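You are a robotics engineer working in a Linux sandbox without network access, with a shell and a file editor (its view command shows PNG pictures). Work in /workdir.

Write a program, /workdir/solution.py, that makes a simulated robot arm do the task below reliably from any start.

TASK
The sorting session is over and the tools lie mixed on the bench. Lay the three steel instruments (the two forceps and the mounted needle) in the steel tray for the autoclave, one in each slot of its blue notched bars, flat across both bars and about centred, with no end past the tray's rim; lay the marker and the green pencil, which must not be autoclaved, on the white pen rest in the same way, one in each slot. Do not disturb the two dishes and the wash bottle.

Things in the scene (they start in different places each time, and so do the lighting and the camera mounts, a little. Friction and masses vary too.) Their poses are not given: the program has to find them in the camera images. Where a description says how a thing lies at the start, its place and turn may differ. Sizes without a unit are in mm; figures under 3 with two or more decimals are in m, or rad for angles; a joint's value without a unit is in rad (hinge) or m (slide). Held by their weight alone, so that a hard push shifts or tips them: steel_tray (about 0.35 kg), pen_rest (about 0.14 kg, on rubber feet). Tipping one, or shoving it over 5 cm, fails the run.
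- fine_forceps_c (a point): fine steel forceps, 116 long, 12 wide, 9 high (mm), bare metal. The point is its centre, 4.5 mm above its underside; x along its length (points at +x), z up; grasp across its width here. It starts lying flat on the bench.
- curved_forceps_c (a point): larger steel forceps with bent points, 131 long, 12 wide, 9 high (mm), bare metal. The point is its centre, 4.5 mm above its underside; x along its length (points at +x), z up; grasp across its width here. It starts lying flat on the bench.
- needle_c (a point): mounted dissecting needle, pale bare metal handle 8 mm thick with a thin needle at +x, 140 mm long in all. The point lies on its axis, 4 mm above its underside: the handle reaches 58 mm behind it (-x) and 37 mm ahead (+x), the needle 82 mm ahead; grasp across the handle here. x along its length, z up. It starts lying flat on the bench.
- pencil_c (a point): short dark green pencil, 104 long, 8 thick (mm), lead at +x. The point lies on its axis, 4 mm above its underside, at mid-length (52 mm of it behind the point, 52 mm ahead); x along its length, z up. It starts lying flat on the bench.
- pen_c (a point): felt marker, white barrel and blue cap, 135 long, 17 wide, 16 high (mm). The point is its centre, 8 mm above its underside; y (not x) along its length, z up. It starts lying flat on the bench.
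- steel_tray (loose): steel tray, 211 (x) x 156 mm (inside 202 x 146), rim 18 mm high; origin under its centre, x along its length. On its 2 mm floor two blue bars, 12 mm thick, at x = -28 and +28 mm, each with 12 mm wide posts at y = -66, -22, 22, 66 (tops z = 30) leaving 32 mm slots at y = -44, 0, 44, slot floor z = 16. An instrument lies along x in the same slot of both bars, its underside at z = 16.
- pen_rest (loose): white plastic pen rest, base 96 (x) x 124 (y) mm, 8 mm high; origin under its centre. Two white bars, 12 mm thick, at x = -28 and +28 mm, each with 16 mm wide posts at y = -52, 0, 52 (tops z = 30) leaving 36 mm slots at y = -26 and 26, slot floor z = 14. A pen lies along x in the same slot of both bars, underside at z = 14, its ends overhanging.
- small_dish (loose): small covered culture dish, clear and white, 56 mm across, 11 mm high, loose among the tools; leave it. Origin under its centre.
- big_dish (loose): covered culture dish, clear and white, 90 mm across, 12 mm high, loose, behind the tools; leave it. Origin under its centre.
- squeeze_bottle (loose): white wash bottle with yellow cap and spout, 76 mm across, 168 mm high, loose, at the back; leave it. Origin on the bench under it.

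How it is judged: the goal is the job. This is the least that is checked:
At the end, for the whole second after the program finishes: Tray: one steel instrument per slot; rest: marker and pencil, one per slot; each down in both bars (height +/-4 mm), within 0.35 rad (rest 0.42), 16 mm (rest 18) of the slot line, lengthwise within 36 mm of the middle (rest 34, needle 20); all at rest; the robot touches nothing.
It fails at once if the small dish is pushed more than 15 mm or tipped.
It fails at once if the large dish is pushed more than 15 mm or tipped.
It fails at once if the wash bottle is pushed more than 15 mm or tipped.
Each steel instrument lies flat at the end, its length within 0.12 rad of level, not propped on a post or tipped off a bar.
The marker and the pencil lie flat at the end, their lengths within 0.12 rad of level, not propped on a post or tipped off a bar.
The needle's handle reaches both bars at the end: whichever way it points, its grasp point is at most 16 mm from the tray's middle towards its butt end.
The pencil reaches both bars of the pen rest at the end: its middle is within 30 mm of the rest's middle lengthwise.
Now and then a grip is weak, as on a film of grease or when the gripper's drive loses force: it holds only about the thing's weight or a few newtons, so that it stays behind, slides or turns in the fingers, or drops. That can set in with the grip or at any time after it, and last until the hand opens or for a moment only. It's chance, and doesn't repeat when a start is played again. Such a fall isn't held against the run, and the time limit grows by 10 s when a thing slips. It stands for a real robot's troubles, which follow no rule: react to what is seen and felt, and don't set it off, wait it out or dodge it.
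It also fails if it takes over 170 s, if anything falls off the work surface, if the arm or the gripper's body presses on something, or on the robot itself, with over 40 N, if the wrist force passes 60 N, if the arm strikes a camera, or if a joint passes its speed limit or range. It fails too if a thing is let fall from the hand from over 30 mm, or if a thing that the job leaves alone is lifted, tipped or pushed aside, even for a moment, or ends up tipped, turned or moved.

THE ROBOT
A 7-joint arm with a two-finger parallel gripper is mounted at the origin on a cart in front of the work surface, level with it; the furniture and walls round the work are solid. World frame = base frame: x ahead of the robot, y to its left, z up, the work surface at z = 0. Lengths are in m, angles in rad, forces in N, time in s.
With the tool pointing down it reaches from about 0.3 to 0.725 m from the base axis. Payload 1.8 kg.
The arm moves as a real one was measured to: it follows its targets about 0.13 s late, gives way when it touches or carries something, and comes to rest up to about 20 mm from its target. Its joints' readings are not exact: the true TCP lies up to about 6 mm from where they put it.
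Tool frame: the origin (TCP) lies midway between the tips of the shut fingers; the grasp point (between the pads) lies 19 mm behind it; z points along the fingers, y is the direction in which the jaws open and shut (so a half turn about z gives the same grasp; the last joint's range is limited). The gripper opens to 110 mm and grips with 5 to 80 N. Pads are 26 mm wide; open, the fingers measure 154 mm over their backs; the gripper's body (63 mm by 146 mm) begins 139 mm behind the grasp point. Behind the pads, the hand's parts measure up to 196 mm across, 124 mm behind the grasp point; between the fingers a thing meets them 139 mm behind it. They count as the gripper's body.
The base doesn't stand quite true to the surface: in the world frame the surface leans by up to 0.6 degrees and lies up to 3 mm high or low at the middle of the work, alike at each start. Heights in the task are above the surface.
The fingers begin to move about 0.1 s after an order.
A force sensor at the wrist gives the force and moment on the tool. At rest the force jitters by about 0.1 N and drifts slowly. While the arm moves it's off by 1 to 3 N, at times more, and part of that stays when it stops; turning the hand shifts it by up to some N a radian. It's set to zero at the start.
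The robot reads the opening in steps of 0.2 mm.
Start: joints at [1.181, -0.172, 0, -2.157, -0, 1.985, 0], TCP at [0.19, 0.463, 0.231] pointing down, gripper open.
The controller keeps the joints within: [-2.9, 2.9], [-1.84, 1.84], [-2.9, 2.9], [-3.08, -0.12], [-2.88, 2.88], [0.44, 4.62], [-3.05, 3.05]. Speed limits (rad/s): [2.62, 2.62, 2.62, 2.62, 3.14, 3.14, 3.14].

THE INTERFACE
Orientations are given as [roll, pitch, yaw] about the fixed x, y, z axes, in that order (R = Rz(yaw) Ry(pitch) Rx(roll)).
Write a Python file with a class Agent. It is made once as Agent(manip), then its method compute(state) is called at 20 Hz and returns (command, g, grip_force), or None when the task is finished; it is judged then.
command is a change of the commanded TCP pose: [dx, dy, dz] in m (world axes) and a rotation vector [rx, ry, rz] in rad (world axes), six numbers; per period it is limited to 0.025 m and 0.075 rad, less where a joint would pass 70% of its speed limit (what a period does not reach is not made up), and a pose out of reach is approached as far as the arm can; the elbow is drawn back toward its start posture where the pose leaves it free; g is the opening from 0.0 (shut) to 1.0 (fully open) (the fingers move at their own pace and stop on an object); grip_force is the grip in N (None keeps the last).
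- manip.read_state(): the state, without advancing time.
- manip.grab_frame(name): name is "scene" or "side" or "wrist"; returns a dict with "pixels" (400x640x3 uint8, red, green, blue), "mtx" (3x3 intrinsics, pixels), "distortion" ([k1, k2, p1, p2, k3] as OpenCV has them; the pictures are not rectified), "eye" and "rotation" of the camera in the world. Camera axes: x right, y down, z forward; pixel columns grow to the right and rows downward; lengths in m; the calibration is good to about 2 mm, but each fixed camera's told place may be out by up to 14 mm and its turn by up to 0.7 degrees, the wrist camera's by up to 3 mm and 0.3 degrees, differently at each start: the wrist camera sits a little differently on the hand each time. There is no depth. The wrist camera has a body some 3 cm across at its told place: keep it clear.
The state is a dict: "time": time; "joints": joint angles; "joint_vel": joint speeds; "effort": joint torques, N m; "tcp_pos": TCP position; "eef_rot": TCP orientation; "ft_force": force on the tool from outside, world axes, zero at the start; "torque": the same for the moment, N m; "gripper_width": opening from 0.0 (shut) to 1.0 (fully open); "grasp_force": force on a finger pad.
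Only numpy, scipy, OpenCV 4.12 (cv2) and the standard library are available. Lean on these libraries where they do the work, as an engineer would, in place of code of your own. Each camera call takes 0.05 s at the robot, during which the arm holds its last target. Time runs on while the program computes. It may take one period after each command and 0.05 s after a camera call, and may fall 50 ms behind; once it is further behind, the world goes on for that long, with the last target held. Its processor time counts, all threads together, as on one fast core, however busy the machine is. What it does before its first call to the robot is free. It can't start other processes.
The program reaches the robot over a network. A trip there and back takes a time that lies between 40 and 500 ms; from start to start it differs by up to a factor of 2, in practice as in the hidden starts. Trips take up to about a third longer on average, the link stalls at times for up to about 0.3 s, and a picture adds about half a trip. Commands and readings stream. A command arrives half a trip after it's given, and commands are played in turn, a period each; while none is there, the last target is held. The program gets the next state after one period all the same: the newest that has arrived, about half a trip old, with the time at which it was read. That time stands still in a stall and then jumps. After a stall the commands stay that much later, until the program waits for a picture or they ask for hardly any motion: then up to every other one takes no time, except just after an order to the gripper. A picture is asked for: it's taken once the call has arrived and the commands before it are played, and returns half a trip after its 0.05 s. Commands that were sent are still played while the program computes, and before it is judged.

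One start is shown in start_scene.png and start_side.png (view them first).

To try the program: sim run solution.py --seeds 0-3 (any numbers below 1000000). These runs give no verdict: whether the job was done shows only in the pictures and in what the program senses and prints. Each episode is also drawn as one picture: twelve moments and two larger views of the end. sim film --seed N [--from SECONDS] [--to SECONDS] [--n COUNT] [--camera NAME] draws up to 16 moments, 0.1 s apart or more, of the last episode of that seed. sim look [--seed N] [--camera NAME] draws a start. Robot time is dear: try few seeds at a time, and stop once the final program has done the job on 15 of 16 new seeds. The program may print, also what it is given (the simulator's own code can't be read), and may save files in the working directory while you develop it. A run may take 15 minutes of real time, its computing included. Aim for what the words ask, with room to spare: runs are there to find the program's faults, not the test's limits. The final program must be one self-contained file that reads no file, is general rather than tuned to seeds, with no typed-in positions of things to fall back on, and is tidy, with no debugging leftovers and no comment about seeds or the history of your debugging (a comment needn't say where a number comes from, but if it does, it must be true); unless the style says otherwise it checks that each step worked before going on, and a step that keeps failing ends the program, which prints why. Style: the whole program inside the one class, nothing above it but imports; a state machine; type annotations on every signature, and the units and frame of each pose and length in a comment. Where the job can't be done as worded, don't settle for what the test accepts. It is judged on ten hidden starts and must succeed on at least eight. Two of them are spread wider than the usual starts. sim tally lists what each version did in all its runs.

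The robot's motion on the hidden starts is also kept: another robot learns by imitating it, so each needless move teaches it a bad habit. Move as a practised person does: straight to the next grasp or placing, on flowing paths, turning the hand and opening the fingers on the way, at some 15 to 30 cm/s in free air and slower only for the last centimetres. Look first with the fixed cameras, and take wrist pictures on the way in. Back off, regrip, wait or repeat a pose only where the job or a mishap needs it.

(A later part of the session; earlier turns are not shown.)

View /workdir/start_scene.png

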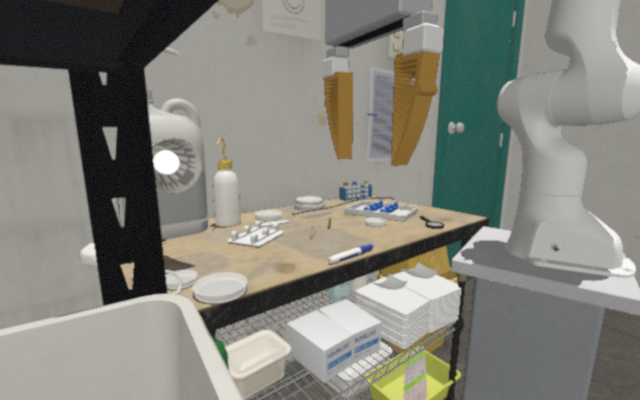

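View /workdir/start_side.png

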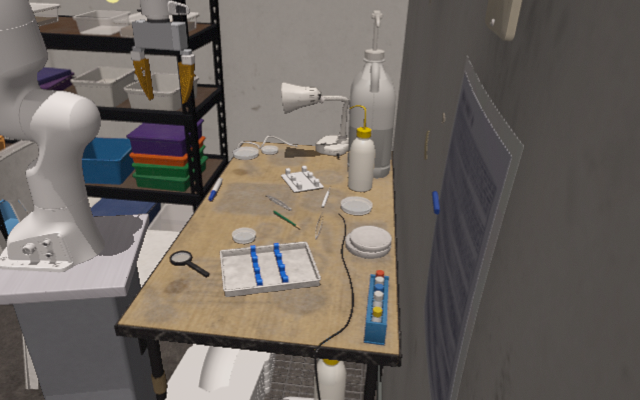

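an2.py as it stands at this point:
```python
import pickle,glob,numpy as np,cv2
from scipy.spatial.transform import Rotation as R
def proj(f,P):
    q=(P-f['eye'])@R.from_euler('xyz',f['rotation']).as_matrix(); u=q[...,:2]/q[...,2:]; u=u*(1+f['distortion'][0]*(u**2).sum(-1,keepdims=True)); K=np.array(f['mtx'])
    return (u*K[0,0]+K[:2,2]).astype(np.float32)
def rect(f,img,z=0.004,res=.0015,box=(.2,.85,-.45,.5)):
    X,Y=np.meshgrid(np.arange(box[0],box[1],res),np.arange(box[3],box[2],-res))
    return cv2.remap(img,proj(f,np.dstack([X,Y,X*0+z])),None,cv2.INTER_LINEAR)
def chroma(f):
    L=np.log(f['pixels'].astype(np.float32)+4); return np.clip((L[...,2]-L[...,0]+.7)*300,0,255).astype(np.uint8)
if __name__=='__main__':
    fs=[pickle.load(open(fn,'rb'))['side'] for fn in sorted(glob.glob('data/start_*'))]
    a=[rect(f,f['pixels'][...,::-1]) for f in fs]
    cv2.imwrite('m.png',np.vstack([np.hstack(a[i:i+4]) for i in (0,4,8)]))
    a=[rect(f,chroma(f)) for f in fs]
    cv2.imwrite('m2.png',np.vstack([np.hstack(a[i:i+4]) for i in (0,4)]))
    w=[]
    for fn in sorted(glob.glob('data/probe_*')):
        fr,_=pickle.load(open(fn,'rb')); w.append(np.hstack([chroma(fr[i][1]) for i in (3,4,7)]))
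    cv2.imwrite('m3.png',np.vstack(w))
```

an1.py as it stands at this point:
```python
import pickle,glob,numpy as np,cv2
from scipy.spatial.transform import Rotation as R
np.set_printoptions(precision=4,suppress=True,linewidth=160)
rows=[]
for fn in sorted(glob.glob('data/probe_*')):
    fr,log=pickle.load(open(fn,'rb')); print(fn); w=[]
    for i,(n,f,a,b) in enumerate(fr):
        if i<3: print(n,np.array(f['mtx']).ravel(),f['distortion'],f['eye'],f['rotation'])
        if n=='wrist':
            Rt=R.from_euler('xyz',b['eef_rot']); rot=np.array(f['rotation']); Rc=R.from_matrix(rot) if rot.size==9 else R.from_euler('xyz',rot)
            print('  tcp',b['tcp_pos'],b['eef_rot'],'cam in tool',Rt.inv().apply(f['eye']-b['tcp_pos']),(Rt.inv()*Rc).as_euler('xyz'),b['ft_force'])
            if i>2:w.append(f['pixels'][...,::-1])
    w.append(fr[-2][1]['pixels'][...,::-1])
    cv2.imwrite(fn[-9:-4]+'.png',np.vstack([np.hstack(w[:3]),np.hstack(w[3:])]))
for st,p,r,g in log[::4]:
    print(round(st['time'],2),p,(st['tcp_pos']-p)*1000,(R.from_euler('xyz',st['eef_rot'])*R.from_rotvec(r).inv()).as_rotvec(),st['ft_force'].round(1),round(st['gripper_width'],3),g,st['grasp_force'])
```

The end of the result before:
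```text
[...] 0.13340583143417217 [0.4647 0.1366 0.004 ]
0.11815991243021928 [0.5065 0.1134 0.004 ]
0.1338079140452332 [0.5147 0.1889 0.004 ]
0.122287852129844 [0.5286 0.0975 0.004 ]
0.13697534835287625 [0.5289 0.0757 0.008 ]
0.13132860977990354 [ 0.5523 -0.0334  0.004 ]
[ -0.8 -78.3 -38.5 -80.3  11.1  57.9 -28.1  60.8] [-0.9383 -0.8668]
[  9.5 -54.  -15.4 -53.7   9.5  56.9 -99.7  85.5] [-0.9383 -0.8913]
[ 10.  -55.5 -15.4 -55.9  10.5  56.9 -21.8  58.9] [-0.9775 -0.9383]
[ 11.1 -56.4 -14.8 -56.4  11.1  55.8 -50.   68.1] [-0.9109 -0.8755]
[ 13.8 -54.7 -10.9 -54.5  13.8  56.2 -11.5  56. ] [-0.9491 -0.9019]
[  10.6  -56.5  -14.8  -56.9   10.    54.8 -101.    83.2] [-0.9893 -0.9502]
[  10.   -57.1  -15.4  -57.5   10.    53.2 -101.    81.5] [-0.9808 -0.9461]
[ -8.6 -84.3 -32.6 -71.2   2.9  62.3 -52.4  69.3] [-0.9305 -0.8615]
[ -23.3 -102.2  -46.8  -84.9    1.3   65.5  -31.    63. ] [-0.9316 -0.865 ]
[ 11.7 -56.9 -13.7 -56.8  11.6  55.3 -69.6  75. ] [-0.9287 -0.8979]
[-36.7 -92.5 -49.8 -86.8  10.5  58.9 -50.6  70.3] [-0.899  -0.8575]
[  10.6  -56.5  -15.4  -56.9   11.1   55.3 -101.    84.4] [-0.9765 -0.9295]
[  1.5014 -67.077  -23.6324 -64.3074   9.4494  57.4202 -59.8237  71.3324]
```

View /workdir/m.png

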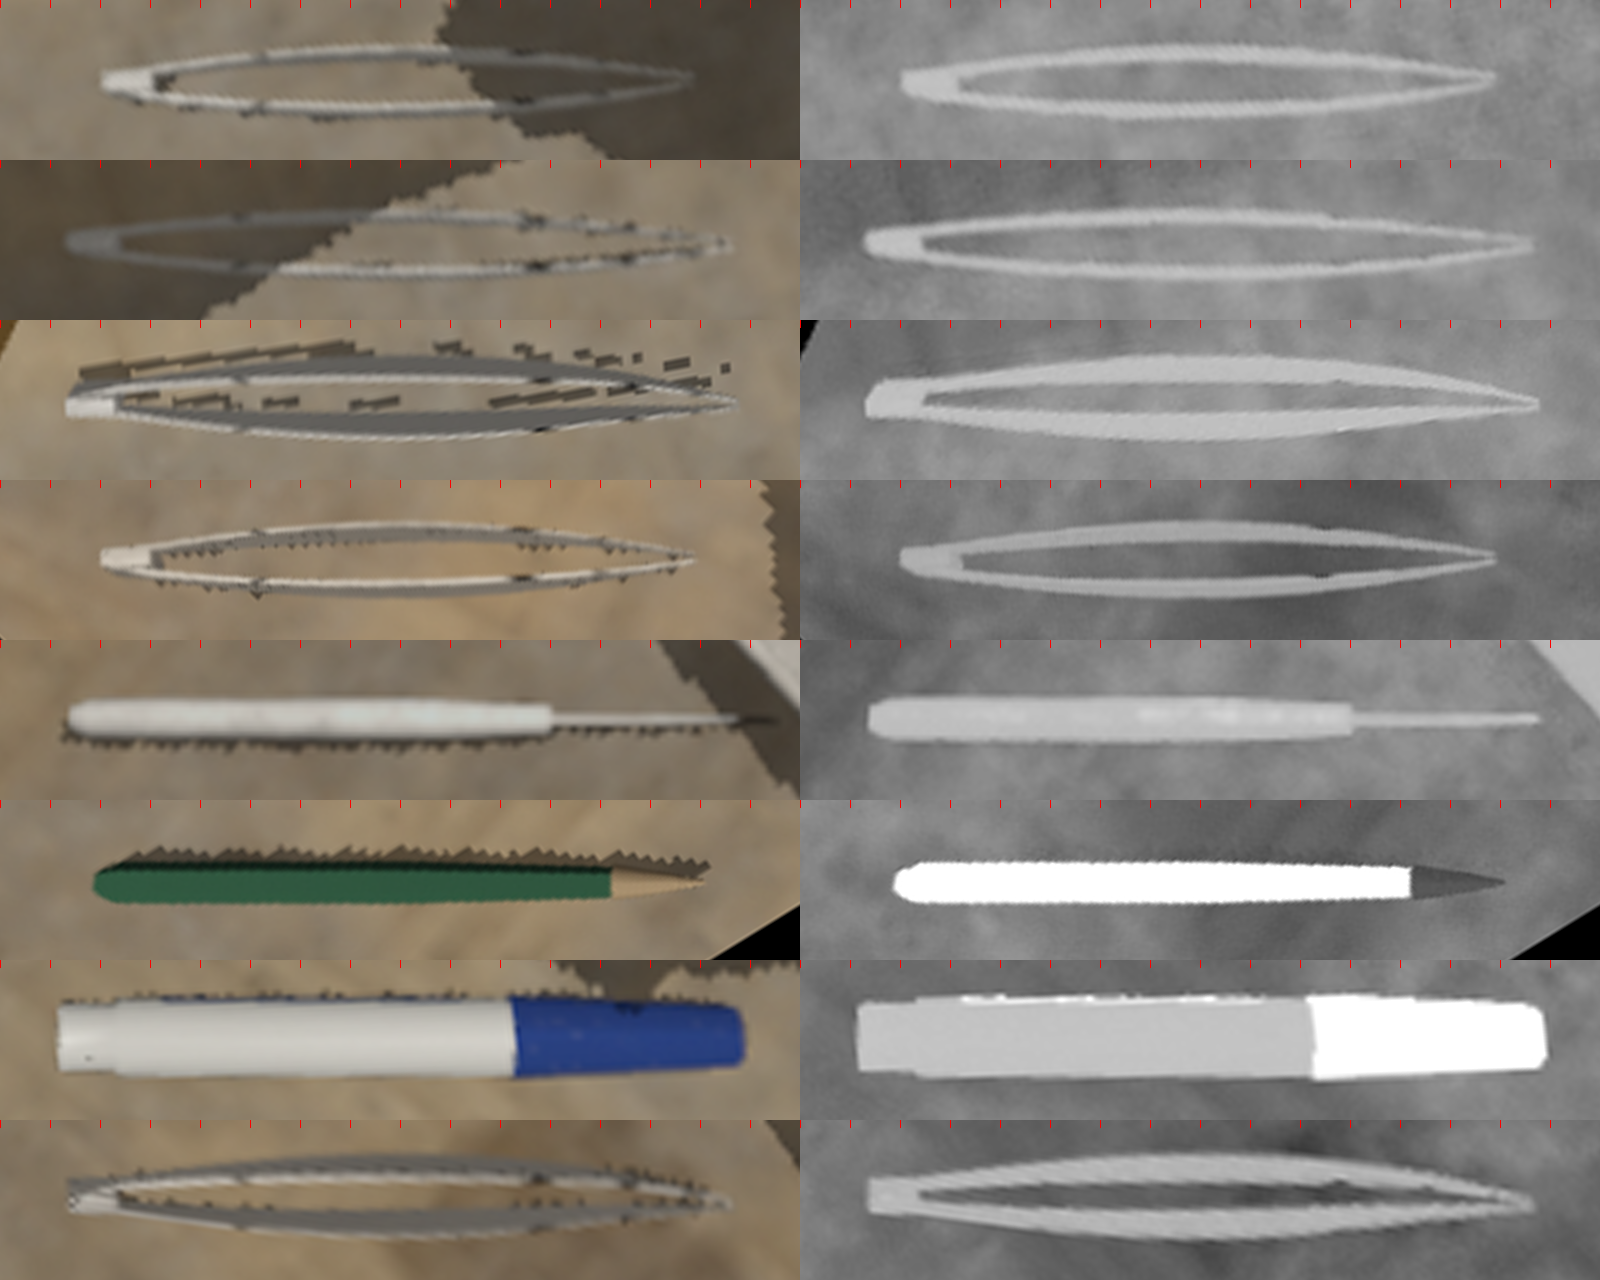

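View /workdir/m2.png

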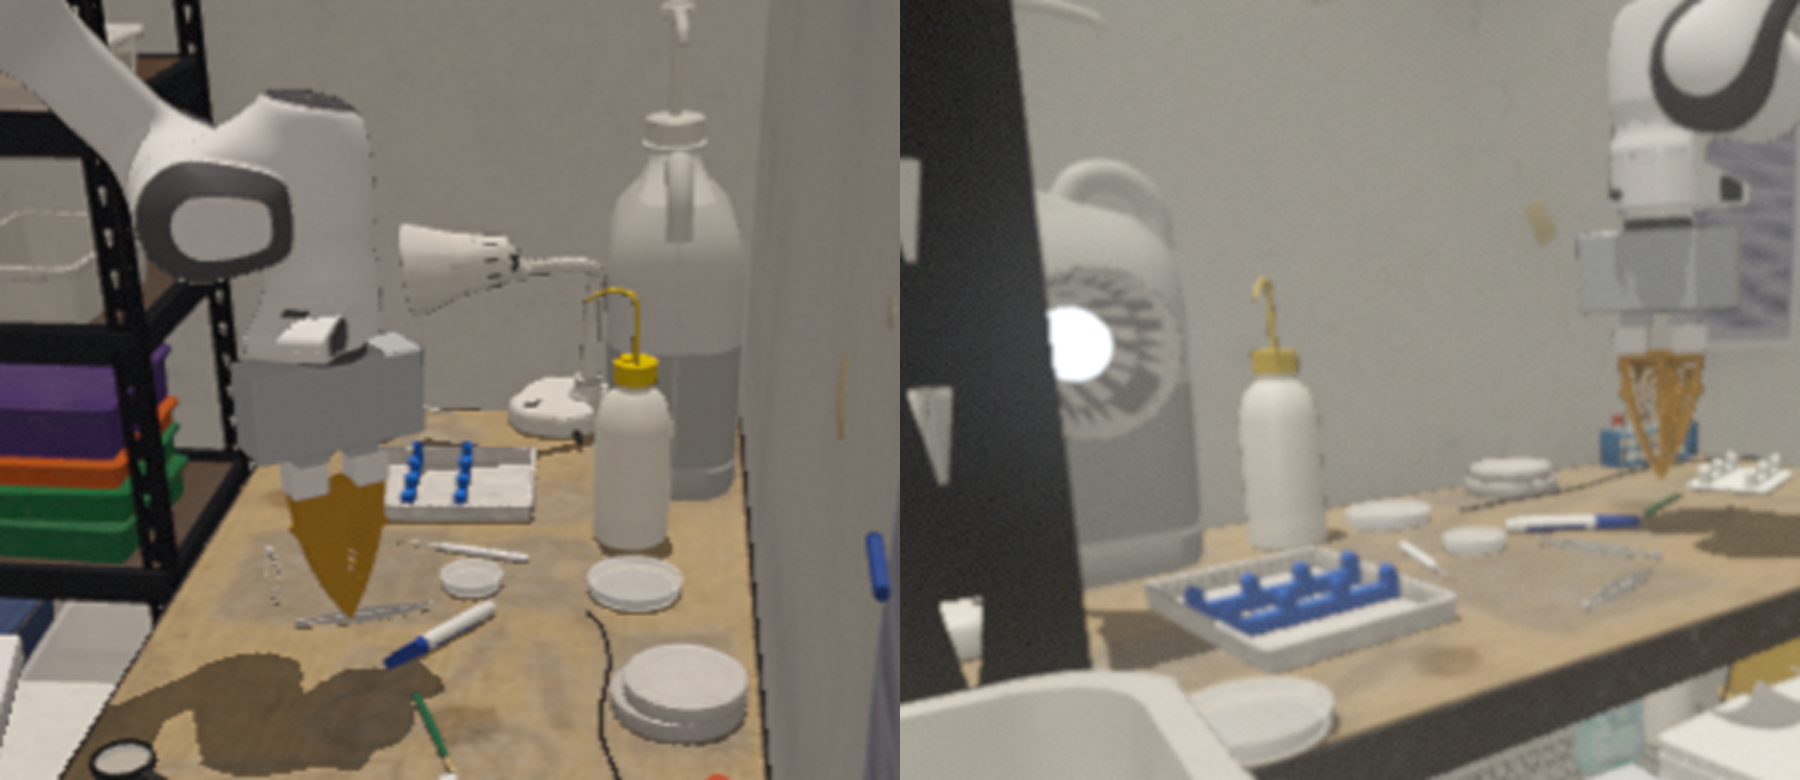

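```bash
cd /workdir; cat > head.txt <<'E'
import itertools
from collections import deque
from types import SimpleNamespace
from typing import Any, Generator, Optional, Sequence

import cv2
import numpy as np
from scipy.spatial import cKDTree
from scipy.spatial.transform import Rotation


class Agent:
E
cat > vision.txt <<'E'
    # ------------------------------------------------------------------ shapes

    @staticmethod
    def _box(x0: float, x1: float, y0: float, y1: float, z0: float, z1: float) -> np.ndarray:
        """Corners (m, thing's frame) of a box whose bounds are given in mm."""
        return np.array(list(itertools.product((x0, x1), (y0, y1), (z0, z1)))) / 1000

    @staticmethod
    def _rod(x0: float, x1: float, r0: float, r1: float, z: float) -> np.ndarray:
        """Corners (m, thing's frame) of a rod along x; its ends, radii and axis height in mm."""
        turns = np.linspace(0, 2 * np.pi, 12, endpoint=False)
        return np.array([(x, r * np.cos(a), z + r * np.sin(a))
                         for x, r in ((x0, r0), (x1, r1)) for a in turns]) / 1000

    @staticmethod
    def _drum(radius: float, height: float) -> np.ndarray:
        """Corners (m, thing's frame) of an upright cylinder whose size is given in mm."""
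        turns = np.linspace(0, 2 * np.pi, 24, endpoint=False)
        return np.array([(radius * np.cos(a), radius * np.sin(a), z)
                         for z in (0, height) for a in turns]) / 1000

    def _forceps(self, length: float) -> list:
        """Parts of forceps of the given length (mm): a butt and two bowed blades."""
        # Stations along a blade: share of the half length, half gap (mm), half height (mm).
        stations = [(-0.82, 1.6, 3.0), (-0.55, 3.8, 3.6), (-0.28, 5.2, 4.3), (0.0, 5.7, 4.5),
                    (0.28, 5.3, 4.0), (0.55, 3.9, 2.6), (0.8, 2.0, 1.4), (1.0, 0.4, 0.6)]
        half = length / 2
        parts = [self._box(-half, -0.82 * half, -1.8, 1.8, 1.5, 7.5)]
        for side, pair in itertools.product((-1, 1), zip(stations, stations[1:])):
            parts.append(np.vstack([self._box(s * half, s * half, side * y - 0.5, side * y + 0.5,
                                              4.5 - h, 4.5 + h) for s, y, h in pair]))
        return [(part, self.PALE) for part in parts]

    def _bars(self, posts: Sequence[float], width: float, floor: float, paint: tuple) -> list:
        """Parts of a holder's two bars; posts' y, post width and slot floor height in mm."""
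        end = posts[-1] + width / 2
        parts = [self._box(x - 6, x + 6, -end, end, 2, floor) for x in (-28, 28)]
        parts += [self._box(x - 6, x + 6, y - width / 2, y + width / 2, floor, 30)
                  for x in (-28, 28) for y in posts]
        return [(part, paint) for part in parts]

    def _catalogue(self) -> dict[str, SimpleNamespace]:
        """Everything that is looked for, as painted convex parts in its own frame."""
        pale, blue, green = self.PALE, self.BLUE, self.GREEN
        shell = [self._box(-105.5, 105.5, -78, 78, 0, 2)]
        for s in (-1, 1):
            shell += [self._box(s * 101, s * 105.5, -78, 78, 0, 18),
                      self._box(-105.5, 105.5, s * 73, s * 78, 0, 18)]
        parts = {
            "fine forceps": self._forceps(116),
            "curved forceps": self._forceps(131),
            "needle": [(self._rod(-58, 15, 4, 4, 4), pale), (self._rod(15, 37, 4, 2.7, 4), pale),
                       (self._rod(37, 76, 0.7, 0.5, 4), pale)],
            "pencil": [(self._rod(-52, 10, 4, 4, 4), green), (self._rod(10, 52, 4, 3, 4), green)],
            "marker": [(self._rod(-67.5, 22, 7.5, 8, 8), pale),
                       (self._rod(22, 67.5, 8.3, 6, 8), blue)],
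            "tray": [(p, pale) for p in shell] + self._bars((-66, -22, 22, 66), 12, 16, blue),
            "rest": [(self._box(-48, 48, -62, 62, 0, 8), pale)]
                    + self._bars((-52, 0, 52), 16, 14, pale),
            "small dish": [(self._drum(28, 11), pale)],
            "big dish": [(self._drum(45, 12), pale)],
        }
        things = {}
        for name, shape in parts.items():
            corners = np.vstack([part for part, _ in shape])
            things[name] = SimpleNamespace(
                name=name, parts=shape,
                half=np.abs(corners[:, :2]).max(axis=0),  # half length and half width, m
                height=corners[:, 2].max(),               # m
                pose=None,     # x, y (m), yaw (rad) in the world, once seen
                base=0.0,      # height of its underside above the bench, m
                exact=False,   # whether the wrist camera gave the pose
                slot=None,     # index of the slot that a tool was laid in
                checked=False,  # whether it has been seen lying well in that slot
                tries=0)
        return things

    @staticmethod
    def _to_world(pose: np.ndarray, points: Any) -> np.ndarray:
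        """Points (m; x, y and maybe z) from the frame at pose (x, y, yaw) into the world."""
        c, s = np.cos(pose[2]), np.sin(pose[2])
        out = np.array(points, float)
        out[..., :2] = out[..., :2] @ np.array([[c, s], [-s, c]]) + pose[:2]
        return out

    @staticmethod
    def _to_local(pose: np.ndarray, points: Any) -> np.ndarray:
        """Points (m; x, y and maybe z) from the world into the frame at pose (x, y, yaw)."""
        c, s = np.cos(pose[2]), np.sin(pose[2])
        out = np.array(points, float)
        out[..., :2] = (out[..., :2] - pose[:2]) @ np.array([[c, -s], [s, c]])
        return out

    @staticmethod
    def _wrap(angle: float, period: float = 2 * np.pi) -> float:
        """The angle (rad) brought to within half a period of zero."""
        return (angle + period / 2) % period - period / 2

    # ------------------------------------------------------------------ vision

    def _view(self, frame: dict, on_wrist: bool) -> SimpleNamespace:
        """Turn a camera frame into colour-ratio maps, which shadows leave almost unchanged."""
        mtx = np.array(frame["mtx"], float)
        pixels = cv2.undistort(frame["pixels"], mtx, np.array(frame["distortion"], float))
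        red, green, blue = cv2.split(cv2.log(pixels.astype(np.float32) + 4))
        cool = blue - red  # low on the wood and the fingers, near zero on steel and white
        valid = np.zeros(cool.shape, np.float32)
        valid[4:-4, 6:-6] = 1
        if on_wrist:
            fingers = (cool < self.FINGER_TINT).astype(np.uint8)
            fingers[:self.FINGER_ROWS[0]] = 0
            fingers[self.FINGER_ROWS[1]:] = 1
            valid[cv2.dilate(fingers, np.ones((5, 5), np.uint8)) > 0] = 0
        maps = cv2.merge([np.clip(cool / 0.3, -2.5, 0.0),
                          np.clip((blue - np.maximum(red, green) - 0.12) / 0.2, 0, 1),
                          np.clip((green - np.maximum(red + 0.08, blue)) / 0.15, 0, 1), valid])
        return SimpleNamespace(
            maps=maps, cool=cool, light=(red + green + blue) / 3, yellow=green - blue, mtx=mtx,
            eye=np.array(frame["eye"], float),  # m, world
            rot=Rotation.from_euler("xyz", frame["rotation"]).as_matrix())  # camera to world

    @staticmethod
    def _ray(view: SimpleNamespace, u: float, v: float) -> np.ndarray:
        """World direction of the pixel in column u and row v."""
        return view.rot @ np.linalg.solve(view.mtx, [u, v, 1.0])

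    def _mount_error(self, view: SimpleNamespace, tcp: np.ndarray, hand: Rotation) -> np.ndarray:
        """Shift (m, tool frame) of the wrist camera that puts the open fingertips where seen."""
        eye = hand.inv().apply(view.eye - tcp)  # m, tool frame
        shifts = []
        for side in (-1, 1):
            corner = np.array([self.PAD_HALF, side * self.STROKE / 2, 0.0])  # m, tool frame
            pixel = view.mtx @ view.rot.T @ (tcp + hand.apply(corner) - view.eye)
            u, v = (pixel[:2] / pixel[2] - 16).astype(int)
            rows, cols = np.nonzero(view.cool[v:v + 32, u:u + 32] < self.FINGER_TINT)
            if len(rows) < 20:
                return np.zeros(3)
            k = np.argmin(side * cols + rows)
            ray = hand.inv().apply(self._ray(view, u + cols[k] - side, v + rows[k] - 1))
            shifts.append(corner - (eye - ray * eye[2] / ray[2]))
        agree = np.linalg.norm(shifts[0] - shifts[1]) < 0.004
        return np.mean(shifts, axis=0) if agree else np.zeros(3)

    def _top_view(self, view: SimpleNamespace, image: np.ndarray, pose: np.ndarray, z: float,
                  half: np.ndarray, cell: float) -> np.ndarray:
        """The image laid on the level plane z (m above the bench), in the frame at pose.

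        half is the result's half size in cells, cell a cell's edge in m.
        """
        c, s = cell * np.cos(pose[2]), cell * np.sin(pose[2])
        origin = self._to_world(pose, [*(-half * cell), self._bench_z(pose) + z])  # m, world
        warp = view.mtx @ view.rot.T @ np.column_stack([(c, s, 0), (-s, c, 0), origin - view.eye])
        return cv2.warpPerspective(image, warp, tuple(int(n) for n in 2 * half + 1),
                                   flags=cv2.INTER_LINEAR | cv2.WARP_INVERSE_MAP)

    def _render(self, parts: list, eye: np.ndarray, pose: np.ndarray, z: float,
                half: np.ndarray, cell: float) -> np.ndarray:
        """How parts at pose look from eye on the plane z (all m and rad, top view's frame)."""
        zoom = 3
        size = 2 * half + 1
        canvas = np.zeros((size[1] * zoom, size[0] * zoom, 3), np.uint8)
        points = self._to_world(pose, np.vstack([part for part, _ in parts]))
        flat = eye[:2] + (points[:, :2] - eye[:2]) * (eye[2] - z) / (eye[2] - points[:, 2:])
        dots = np.round(((flat / cell + half + 0.5) * zoom - 0.5) * 16).astype(np.int32)
        first = 0
        for part, paint in parts:
            cv2.fillConvexPoly(canvas, cv2.convexHull(dots[first:first + len(part)]), paint,
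                               cv2.LINE_8, 4)
            first += len(part)
        small = cv2.resize(canvas, None, fx=1 / zoom, fy=1 / zoom, interpolation=cv2.INTER_AREA)
        return small.astype(np.float32) / 255

    @staticmethod
    def _correlate(patch: np.ndarray, model: np.ndarray, support: np.ndarray,
                   least: float) -> np.ndarray:
        """Normalised correlation of a model with a patch whose last channel marks valid cells.

        Only the first channel has an unknown offset. Places where under the share least of the
        model's support is in sight score less.
        """
        def total(image: np.ndarray, kernel: np.ndarray) -> np.ndarray:
            return cv2.matchTemplate(image, kernel, cv2.TM_CCORR)

        valid = (patch[..., -1] > 0.99).astype(np.float32)
        seen = [channel * valid for channel in cv2.split(patch)[:-1]]
        want = [channel * support for channel in cv2.split(model)]
        count = np.maximum(total(valid, support), 1)
        sum_seen, sum_want = total(seen[0], support), total(valid, want[0])
        both = sum(total(a, b) for a, b in zip(seen, want) if b.any()) - sum_seen * sum_want / count
        var_seen = total(sum(a * a for a in seen), support) - sum_seen ** 2 / count
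        var_want = total(valid, sum(b * b for b in want)) - sum_want ** 2 / count
        floor = 0.002 * count
        score = both / np.sqrt(np.maximum(var_seen, floor) * np.maximum(var_want, floor))
        return score * np.minimum(1, count / (least * support.sum()))

    def _match(self, view: SimpleNamespace, thing: SimpleNamespace, guess: np.ndarray,
               reach: Any, turns: np.ndarray, cell: float) -> tuple[float, np.ndarray]:
        """Score and world pose of the best fit within reach (m; along, across) of guess.

        turns are the evenly spaced changes of yaw (rad) to try, cell is the resolution (m).
        """
        slim = thing.name in self.HOME
        rim = max(2, round((0.006 if slim else 0.012) / cell))  # cells of background compared
        z = thing.height / 2 if slim else 0.008  # m above its underside
        eye = self._to_local(guess, view.eye) - [0, 0, self._bench_z(guess) + thing.base]
        swing = np.sin(min(np.abs(turns).max(), np.pi / 2))
        extent = np.minimum(thing.half + thing.half[::-1] * swing, np.hypot(*thing.half))
        extent = extent + np.abs(eye[:2]) / eye[2] * (thing.height - z)
        half = np.ceil(extent / cell).astype(int) + rim + 1
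        span = np.ceil(np.broadcast_to(reach, 2) / cell).astype(int)
        patch = self._top_view(view, view.maps, guess, thing.base + z, half + span, cell)
        patch = cv2.GaussianBlur(patch, (3, 3), 0.7)
        blur = np.hypot(0.7, 0.5 * np.linalg.norm(eye) / view.mtx[0, 0] / cell)
        disc = cv2.getStructuringElement(cv2.MORPH_ELLIPSE, (2 * rim + 1, 2 * rim + 1))
        scores = []
        for turn in turns:
            model = self._render(thing.parts, eye, np.array([0, 0, turn]), z, half, cell)
            support = cv2.dilate((model[..., 0] > 0).astype(np.float32), disc)
            scores.append(self._correlate(patch, cv2.GaussianBlur(model, (0, 0), blur), support,
                                          0.6 if slim else 0.4))
        scores = np.array(scores)
        peak = np.array(np.unravel_index(scores.argmax(), scores.shape))
        best, place = scores.max(), peak.astype(float)
        for axis, step in enumerate(np.eye(3, dtype=int)):
            if 0 < peak[axis] < scores.shape[axis] - 1:
                low, high = scores[tuple(peak - step)], scores[tuple(peak + step)]
                place[axis] += (high - low) / max(2 * (2 * best - low - high), 1e-6)
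        xy = self._to_world(guess, (place[:0:-1] - span) * cell)
        return float(best), np.r_[xy, guess[2] + np.interp(place[0], range(len(turns)), turns)]

    def _streaks(self, view: SimpleNamespace, centre: np.ndarray, size: Sequence[float],
                 count: int) -> list[np.ndarray]:
        """World poses of the clearest slim things within size (m; x, y) of centre (m, world)."""
        cell = 0.003  # m
        frame = np.r_[centre[:2], 0.0]
        half = np.ceil(np.array(size) / cell).astype(int)
        fine = self._top_view(view, view.maps, frame, 0.005, 2 * half, cell / 2)
        patch = cv2.pyrDown(fine)
        disc = cv2.getStructuringElement(cv2.MORPH_ELLIPSE, (13, 13))
        ridge = cv2.morphologyEx(patch[..., 0], cv2.MORPH_TOPHAT, disc) + patch[..., 2]
        rows, cols = np.indices(ridge.shape)
        xy = (np.dstack([cols, rows]) - half) * cell + frame[:2]  # m, world
        usable = np.zeros(ridge.shape, np.uint8)
        cv2.fillConvexPoly(usable, ((self.outline - frame[:2]) / cell + half).astype(np.int32), 1)
        usable = cv2.erode(usable, np.ones((5, 5), np.uint8))
        ridge *= usable * (patch[..., 3] > 0.99)
        yaws = np.linspace(0, np.pi, 24, endpoint=False)
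        side = int(2 * np.hypot(*half)) + 1
        answers = []
        for yaw in yaws:
            spin = cv2.getRotationMatrix2D(half.astype(float), np.degrees(yaw), 1)
            spin[:, 2] += side // 2 - half
            bar = cv2.blur(cv2.warpAffine(ridge, spin, (side, side)), (9, 3))
            bar -= np.maximum(np.roll(bar, 6, 0), np.roll(bar, -6, 0))
            thirds = [np.roll(bar, shift, 1) for shift in (-9, 0, 9)]
            answers.append(cv2.warpAffine(np.minimum.reduce(thirds), spin, ridge.shape[::-1],
                                          flags=cv2.INTER_LINEAR | cv2.WARP_INVERSE_MAP))
        answers = np.array(answers)
        best = answers.max(axis=0) * (np.linalg.norm(xy, axis=2) < self.REACH + 0.06)
        found = []
        while len(found) < count and best.max() > 0.03:
            row, col = np.unravel_index(best.argmax(), best.shape)
            pose = np.r_[xy[row, col], yaws[answers[:, row, col].argmax()]]
            ends = (self._to_world(pose, [(-0.06, 0), (0.06, 0)]) - frame[:2]) / cell + half
            cv2.line(best, *np.round(ends).astype(int).tolist(), 0, 7)
            found.append(pose)
        return found

    def _fit_streak(self, view: SimpleNamespace, tool: SimpleNamespace,
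                    streak: np.ndarray) -> tuple[float, np.ndarray]:
        """Score and world pose of a tool laid on a streak, whichever way round fits better."""
        fits = [self._match(view, tool, streak + [0, 0, flip], (0.036, 0.006), np.zeros(1), 0.002)
                for flip in (0, np.pi)]
        if max(fits[0][0], fits[1][0]) < 0.4:
            return 0.0, streak
        fits = [self._match(view, tool, pose, (0.008, 0.004), np.linspace(-0.06, 0.06, 3), 0.002)
                for _, pose in fits]
        score, pose = fits[int(fits[1][0] > fits[0][0])]
        if tool.name in self.STEEL:  # black things, such as a cable, are as colourless as steel
            light = self._top_view(view, view.light, pose, 0.004, np.array([15, 8]), 0.002)
            profile = np.median(light, axis=1)
            if profile[6:11].mean() < min(profile[0], profile[-1]) - 0.35:
                return 0.0, pose
        return score, pose

    def _identify(self, view: SimpleNamespace, tools: list, streaks: list, least: float) -> list:
        """Give each tool the streak that fits it best, if it scores least; returns those found."""
        pairs = list(itertools.product(tools, streaks))
        fits = [self._fit_streak(view, tool, streak) for tool, streak in pairs]
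        found = {}
        for k in np.argsort([-score for score, _ in fits]):
            (score, pose), tool = fits[k], pairs[k][0]
            if score > least and tool.name not in found and not any(
                    self._coincide(pose, other.pose) for other in found.values()):
                tool.pose, tool.score = pose, score
                found[tool.name] = tool
        return list(found.values())

    def _coincide(self, pose: np.ndarray, other: np.ndarray) -> bool:
        """Whether two world poses lie on one and the same slim thing."""
        along, across = np.abs(self._to_local(other, pose[:2]))
        return along < 0.06 and across < 0.012 and abs(self._wrap(pose[2] - other[2], np.pi)) < 0.3

    def _find_bench(self, view: SimpleNamespace) -> np.ndarray:
        """Outline (m, world) of the wooden top in front of the robot."""
        cell, half = 0.005, np.array([90, 140])
        frame = np.array([half[0] * cell, 0.0, 0.0])
        cool = self._top_view(view, view.cool, frame, 0.0, half, cell)
        wood = (cool < np.percentile(cool, 10) + 0.15).astype(np.uint8)
        wood = cv2.morphologyEx(wood, cv2.MORPH_OPEN, np.ones((3, 3), np.uint8))
        wood = cv2.morphologyEx(wood, cv2.MORPH_CLOSE, np.ones((5, 5), np.uint8))
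        contours, _ = cv2.findContours(wood, cv2.RETR_EXTERNAL, cv2.CHAIN_APPROX_SIMPLE)
        hull = cv2.convexHull(max(contours, key=cv2.contourArea))[:, 0]
        return (hull - half) * cell + frame[:2]

    def _find_bottle(self, view: SimpleNamespace) -> Optional[np.ndarray]:
        """Place (m, world x, y) of the wash bottle, from its yellow cap."""
        yellow = ((view.yellow > 0.55) & (view.cool + view.yellow > -0.28)).astype(np.uint8)
        yellow = cv2.morphologyEx(yellow, cv2.MORPH_OPEN, np.ones((5, 5), np.uint8))
        _, _, stats, centres = cv2.connectedComponentsWithStats(yellow)
        for k in 1 + np.argsort(-stats[1:, cv2.CC_STAT_AREA]):
            ray = self._ray(view, *centres[k])
            xy = (view.eye + ray * (self.CAP_HEIGHT - view.eye[2]) / ray[2])[:2]
            if stats[k, cv2.CC_STAT_AREA] < 500 and self._inside_bench(xy) > 0:
                return xy
        return None

    def _inside_bench(self, xy: np.ndarray) -> float:
        """How far (m) the world point xy lies inside the bench's edge; negative outside."""
        return cv2.pointPolygonTest(self.outline.astype(np.float32), xy.tolist(), True)

    def _read_bench(self, view: SimpleNamespace) -> None:
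        """Find the bench and everything on it in a picture from the side camera."""
        self.outline = self._find_bench(view)
        self.bottle = self._find_bottle(view)
        low, high = self.outline.min(axis=0), self.outline.max(axis=0)
        middle, size = np.r_[(low + high) / 2, 0.0], (high - low) / 2
        for name in ("tray", "rest", "big dish", "small dish"):
            thing = self.things[name]
            turned = name in self.SLOTS
            turns = np.linspace(-1.48, 1.48, 17) if turned else np.zeros(1)
            _, pose = self._match(view, thing, middle, size, turns, 0.007 if turned else 0.004)
            turns = np.linspace(-0.1, 0.1, 5) if turned else np.zeros(1)
            score, pose = self._match(view, thing, pose, 0.012, turns, 0.003)
            thing.pose, thing.score = (pose if score > 0.6 else None), score
        self._identify(view, self.tools, self._streaks(view, middle, size, 9), 0.5)
E
cat > tv.py <<'E'
import pickle,glob,time,cv2,numpy as np
cv2.setNumThreads(1)
src=open('head.txt').read()+'''
    PALE,BLUE,GREEN=(255,0,0),(255,255,0),(255,0,255)
    FINGER_TINT=-.72; FINGER_ROWS=(200,332); PAD_HALF=.013; STROKE=.11; REACH=.725; CAP_HEIGHT=.17
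    STEEL=("fine forceps","curved forceps","needle"); HOME=STEEL+("pencil","marker"); SLOTS=("tray","rest")
    def __init__(s): s.things=s._catalogue(); s.tools=[s.things[n] for n in s.HOME]
    def _bench_z(s,p): return 0.
'''+open('vision.txt').read()
exec(src)
fs=[pickle.load(open(fn,'rb')) for fn in sorted(glob.glob('data/start_*'))]+[{n:f for n,f,_,_ in pickle.load(open(fn,'rb'))[0][:3]} for fn in sorted(glob.glob('data/probe_*'))]
out=[]
for f in fs:
    a=Agent(); t=time.process_time(); v=a._view(f['side'],False); a._read_bench(v); t=time.process_time()-t
    w=a._view(f['wrist'],True)
    print(round(t,2),[round(getattr(x,'score',0),2) for x in a.things.values()],None if a.bottle is None else a.bottle.round(3),(a._mount_error(w,np.array([.18985,.46211,.2307]),Rotation.from_euler('xyz',[np.pi,.0008,1.181]))*1e3).round(1))
    half=np.array([180,290]); c=np.array([.53,.08,0]); im=a._top_view(v,f['side']['pixels'][...,::-1].copy(),c,.004,half,.0018)
    px=lambda p:((p-c[:2])/.0018+half).astype(np.int32)
    cv2.polylines(im,[px(a.outline)],True,(0,255,255))
    if a.bottle is not None: cv2.circle(im,px(a.bottle).tolist(),21,(0,0,255))
    for x in a.things.values():
        if x.pose is not None:
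            cv2.polylines(im,[px(a._to_world(x.pose,(x.half+.004)*[(1,1),(1,-1),(-1,-1),(-1,1)]))],True,(0,0,255)); cv2.putText(im,x.name[:3],px(a._to_world(x.pose,[x.half[0],0])).tolist(),0,.4,(255,0,0))
    out.append(im)
cv2.imwrite('m.png',np.vstack([np.hstack(out[i:i+5]) for i in (0,5,10)]))
E
python3 tv.py
```

View /workdir/m.png

```text
1.12 [0.95, 0.54, 0.95, 0.87, 0.93, 0.91, 0.94, 0.96, 0.96] [0.746 0.236] [0. 0. 0.]
1.06 [0.93, 0, 0.92, 0.89, 0.92, 0.87, 0.96, 0.93, 0.98] [0.744 0.391] [ 3.  -1.4  0. ]
0.9 [0.95, 0.94, 0.95, 0.84, 0.74, 0.88, 0.96, 0.97, 0.98] [0.773 0.316] [ 2.2 -0.6  0. ]
0.99 [0, 0, 0.89, 0.88, 0.81, 0.9, 0.89, 0.94, 0.94] [0.701 0.27 ] [1.4 0.4 0. ]
1.02 [0.93, 0, 0.93, 0.84, 0.92, 0.9, 0.93, 0.95, 0.98] [0.756 0.331] [-1.3 -0.7  0. ]
1.0 [0.94, 0, 0.96, 0.83, 0.9, 0.83, 0.95, 0.96, 0.97] [0.782 0.269] [2.2 0.9 0. ]
0.94 [0, 0, 0.95, 0.82, 0.75, 0.82, 0.98, 0.91, 0.92] [0.787 0.313] [2.5 2.  0. ]
1.21 [0.93, 0, 0.87, 0.85, 0.84, 0.9, 0.93, 0.96, 0.98] [0.73  0.366] [0. 0. 0.]
0.97 [0.92, 0, 0.95, 0.84, 0.8, 0.92, 0.95, 0.96, 0.9] [0.743 0.318] [0. 0. 0.]
1.11 [0.94, 0, 0.92, 0.89, 0.9, 0.93, 0.95, 0.97, 0.98] [0.213 0.087] [0.8 0.9 0. ]
0.95 [0, 0, 0.88, 0.84, 0.92, 0.94, 0.93, 0.95, 0.98] [0.241 0.076] [0. 0. 0.]
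0.89 [0, 0, 0.91, 0.92, 0.88, 0.94, 0.95, 0.96, 0.95] [0.736 0.374] [1.6 0.7 0. ]
1.04 [0, 0.92, 0.93, 0.89, 0.93, 0.89, 0.96, 0.91, 0.97] [0.747 0.266] [ 3.3 -0.3  0. ]
1.05 [0, 0.91, 0.89, 0.88, 0.62, 0.89, 0.9, 0.91, 0.97] [0.251 0.093] [ 3.  -0.6  0. ]
1.01 [0.92, 0.89, 0.94, 0.83, 0.63, 0.91, 0.94, 0.98, 0.98] [0.754 0.24 ] [2.7 2.3 0. ]
```

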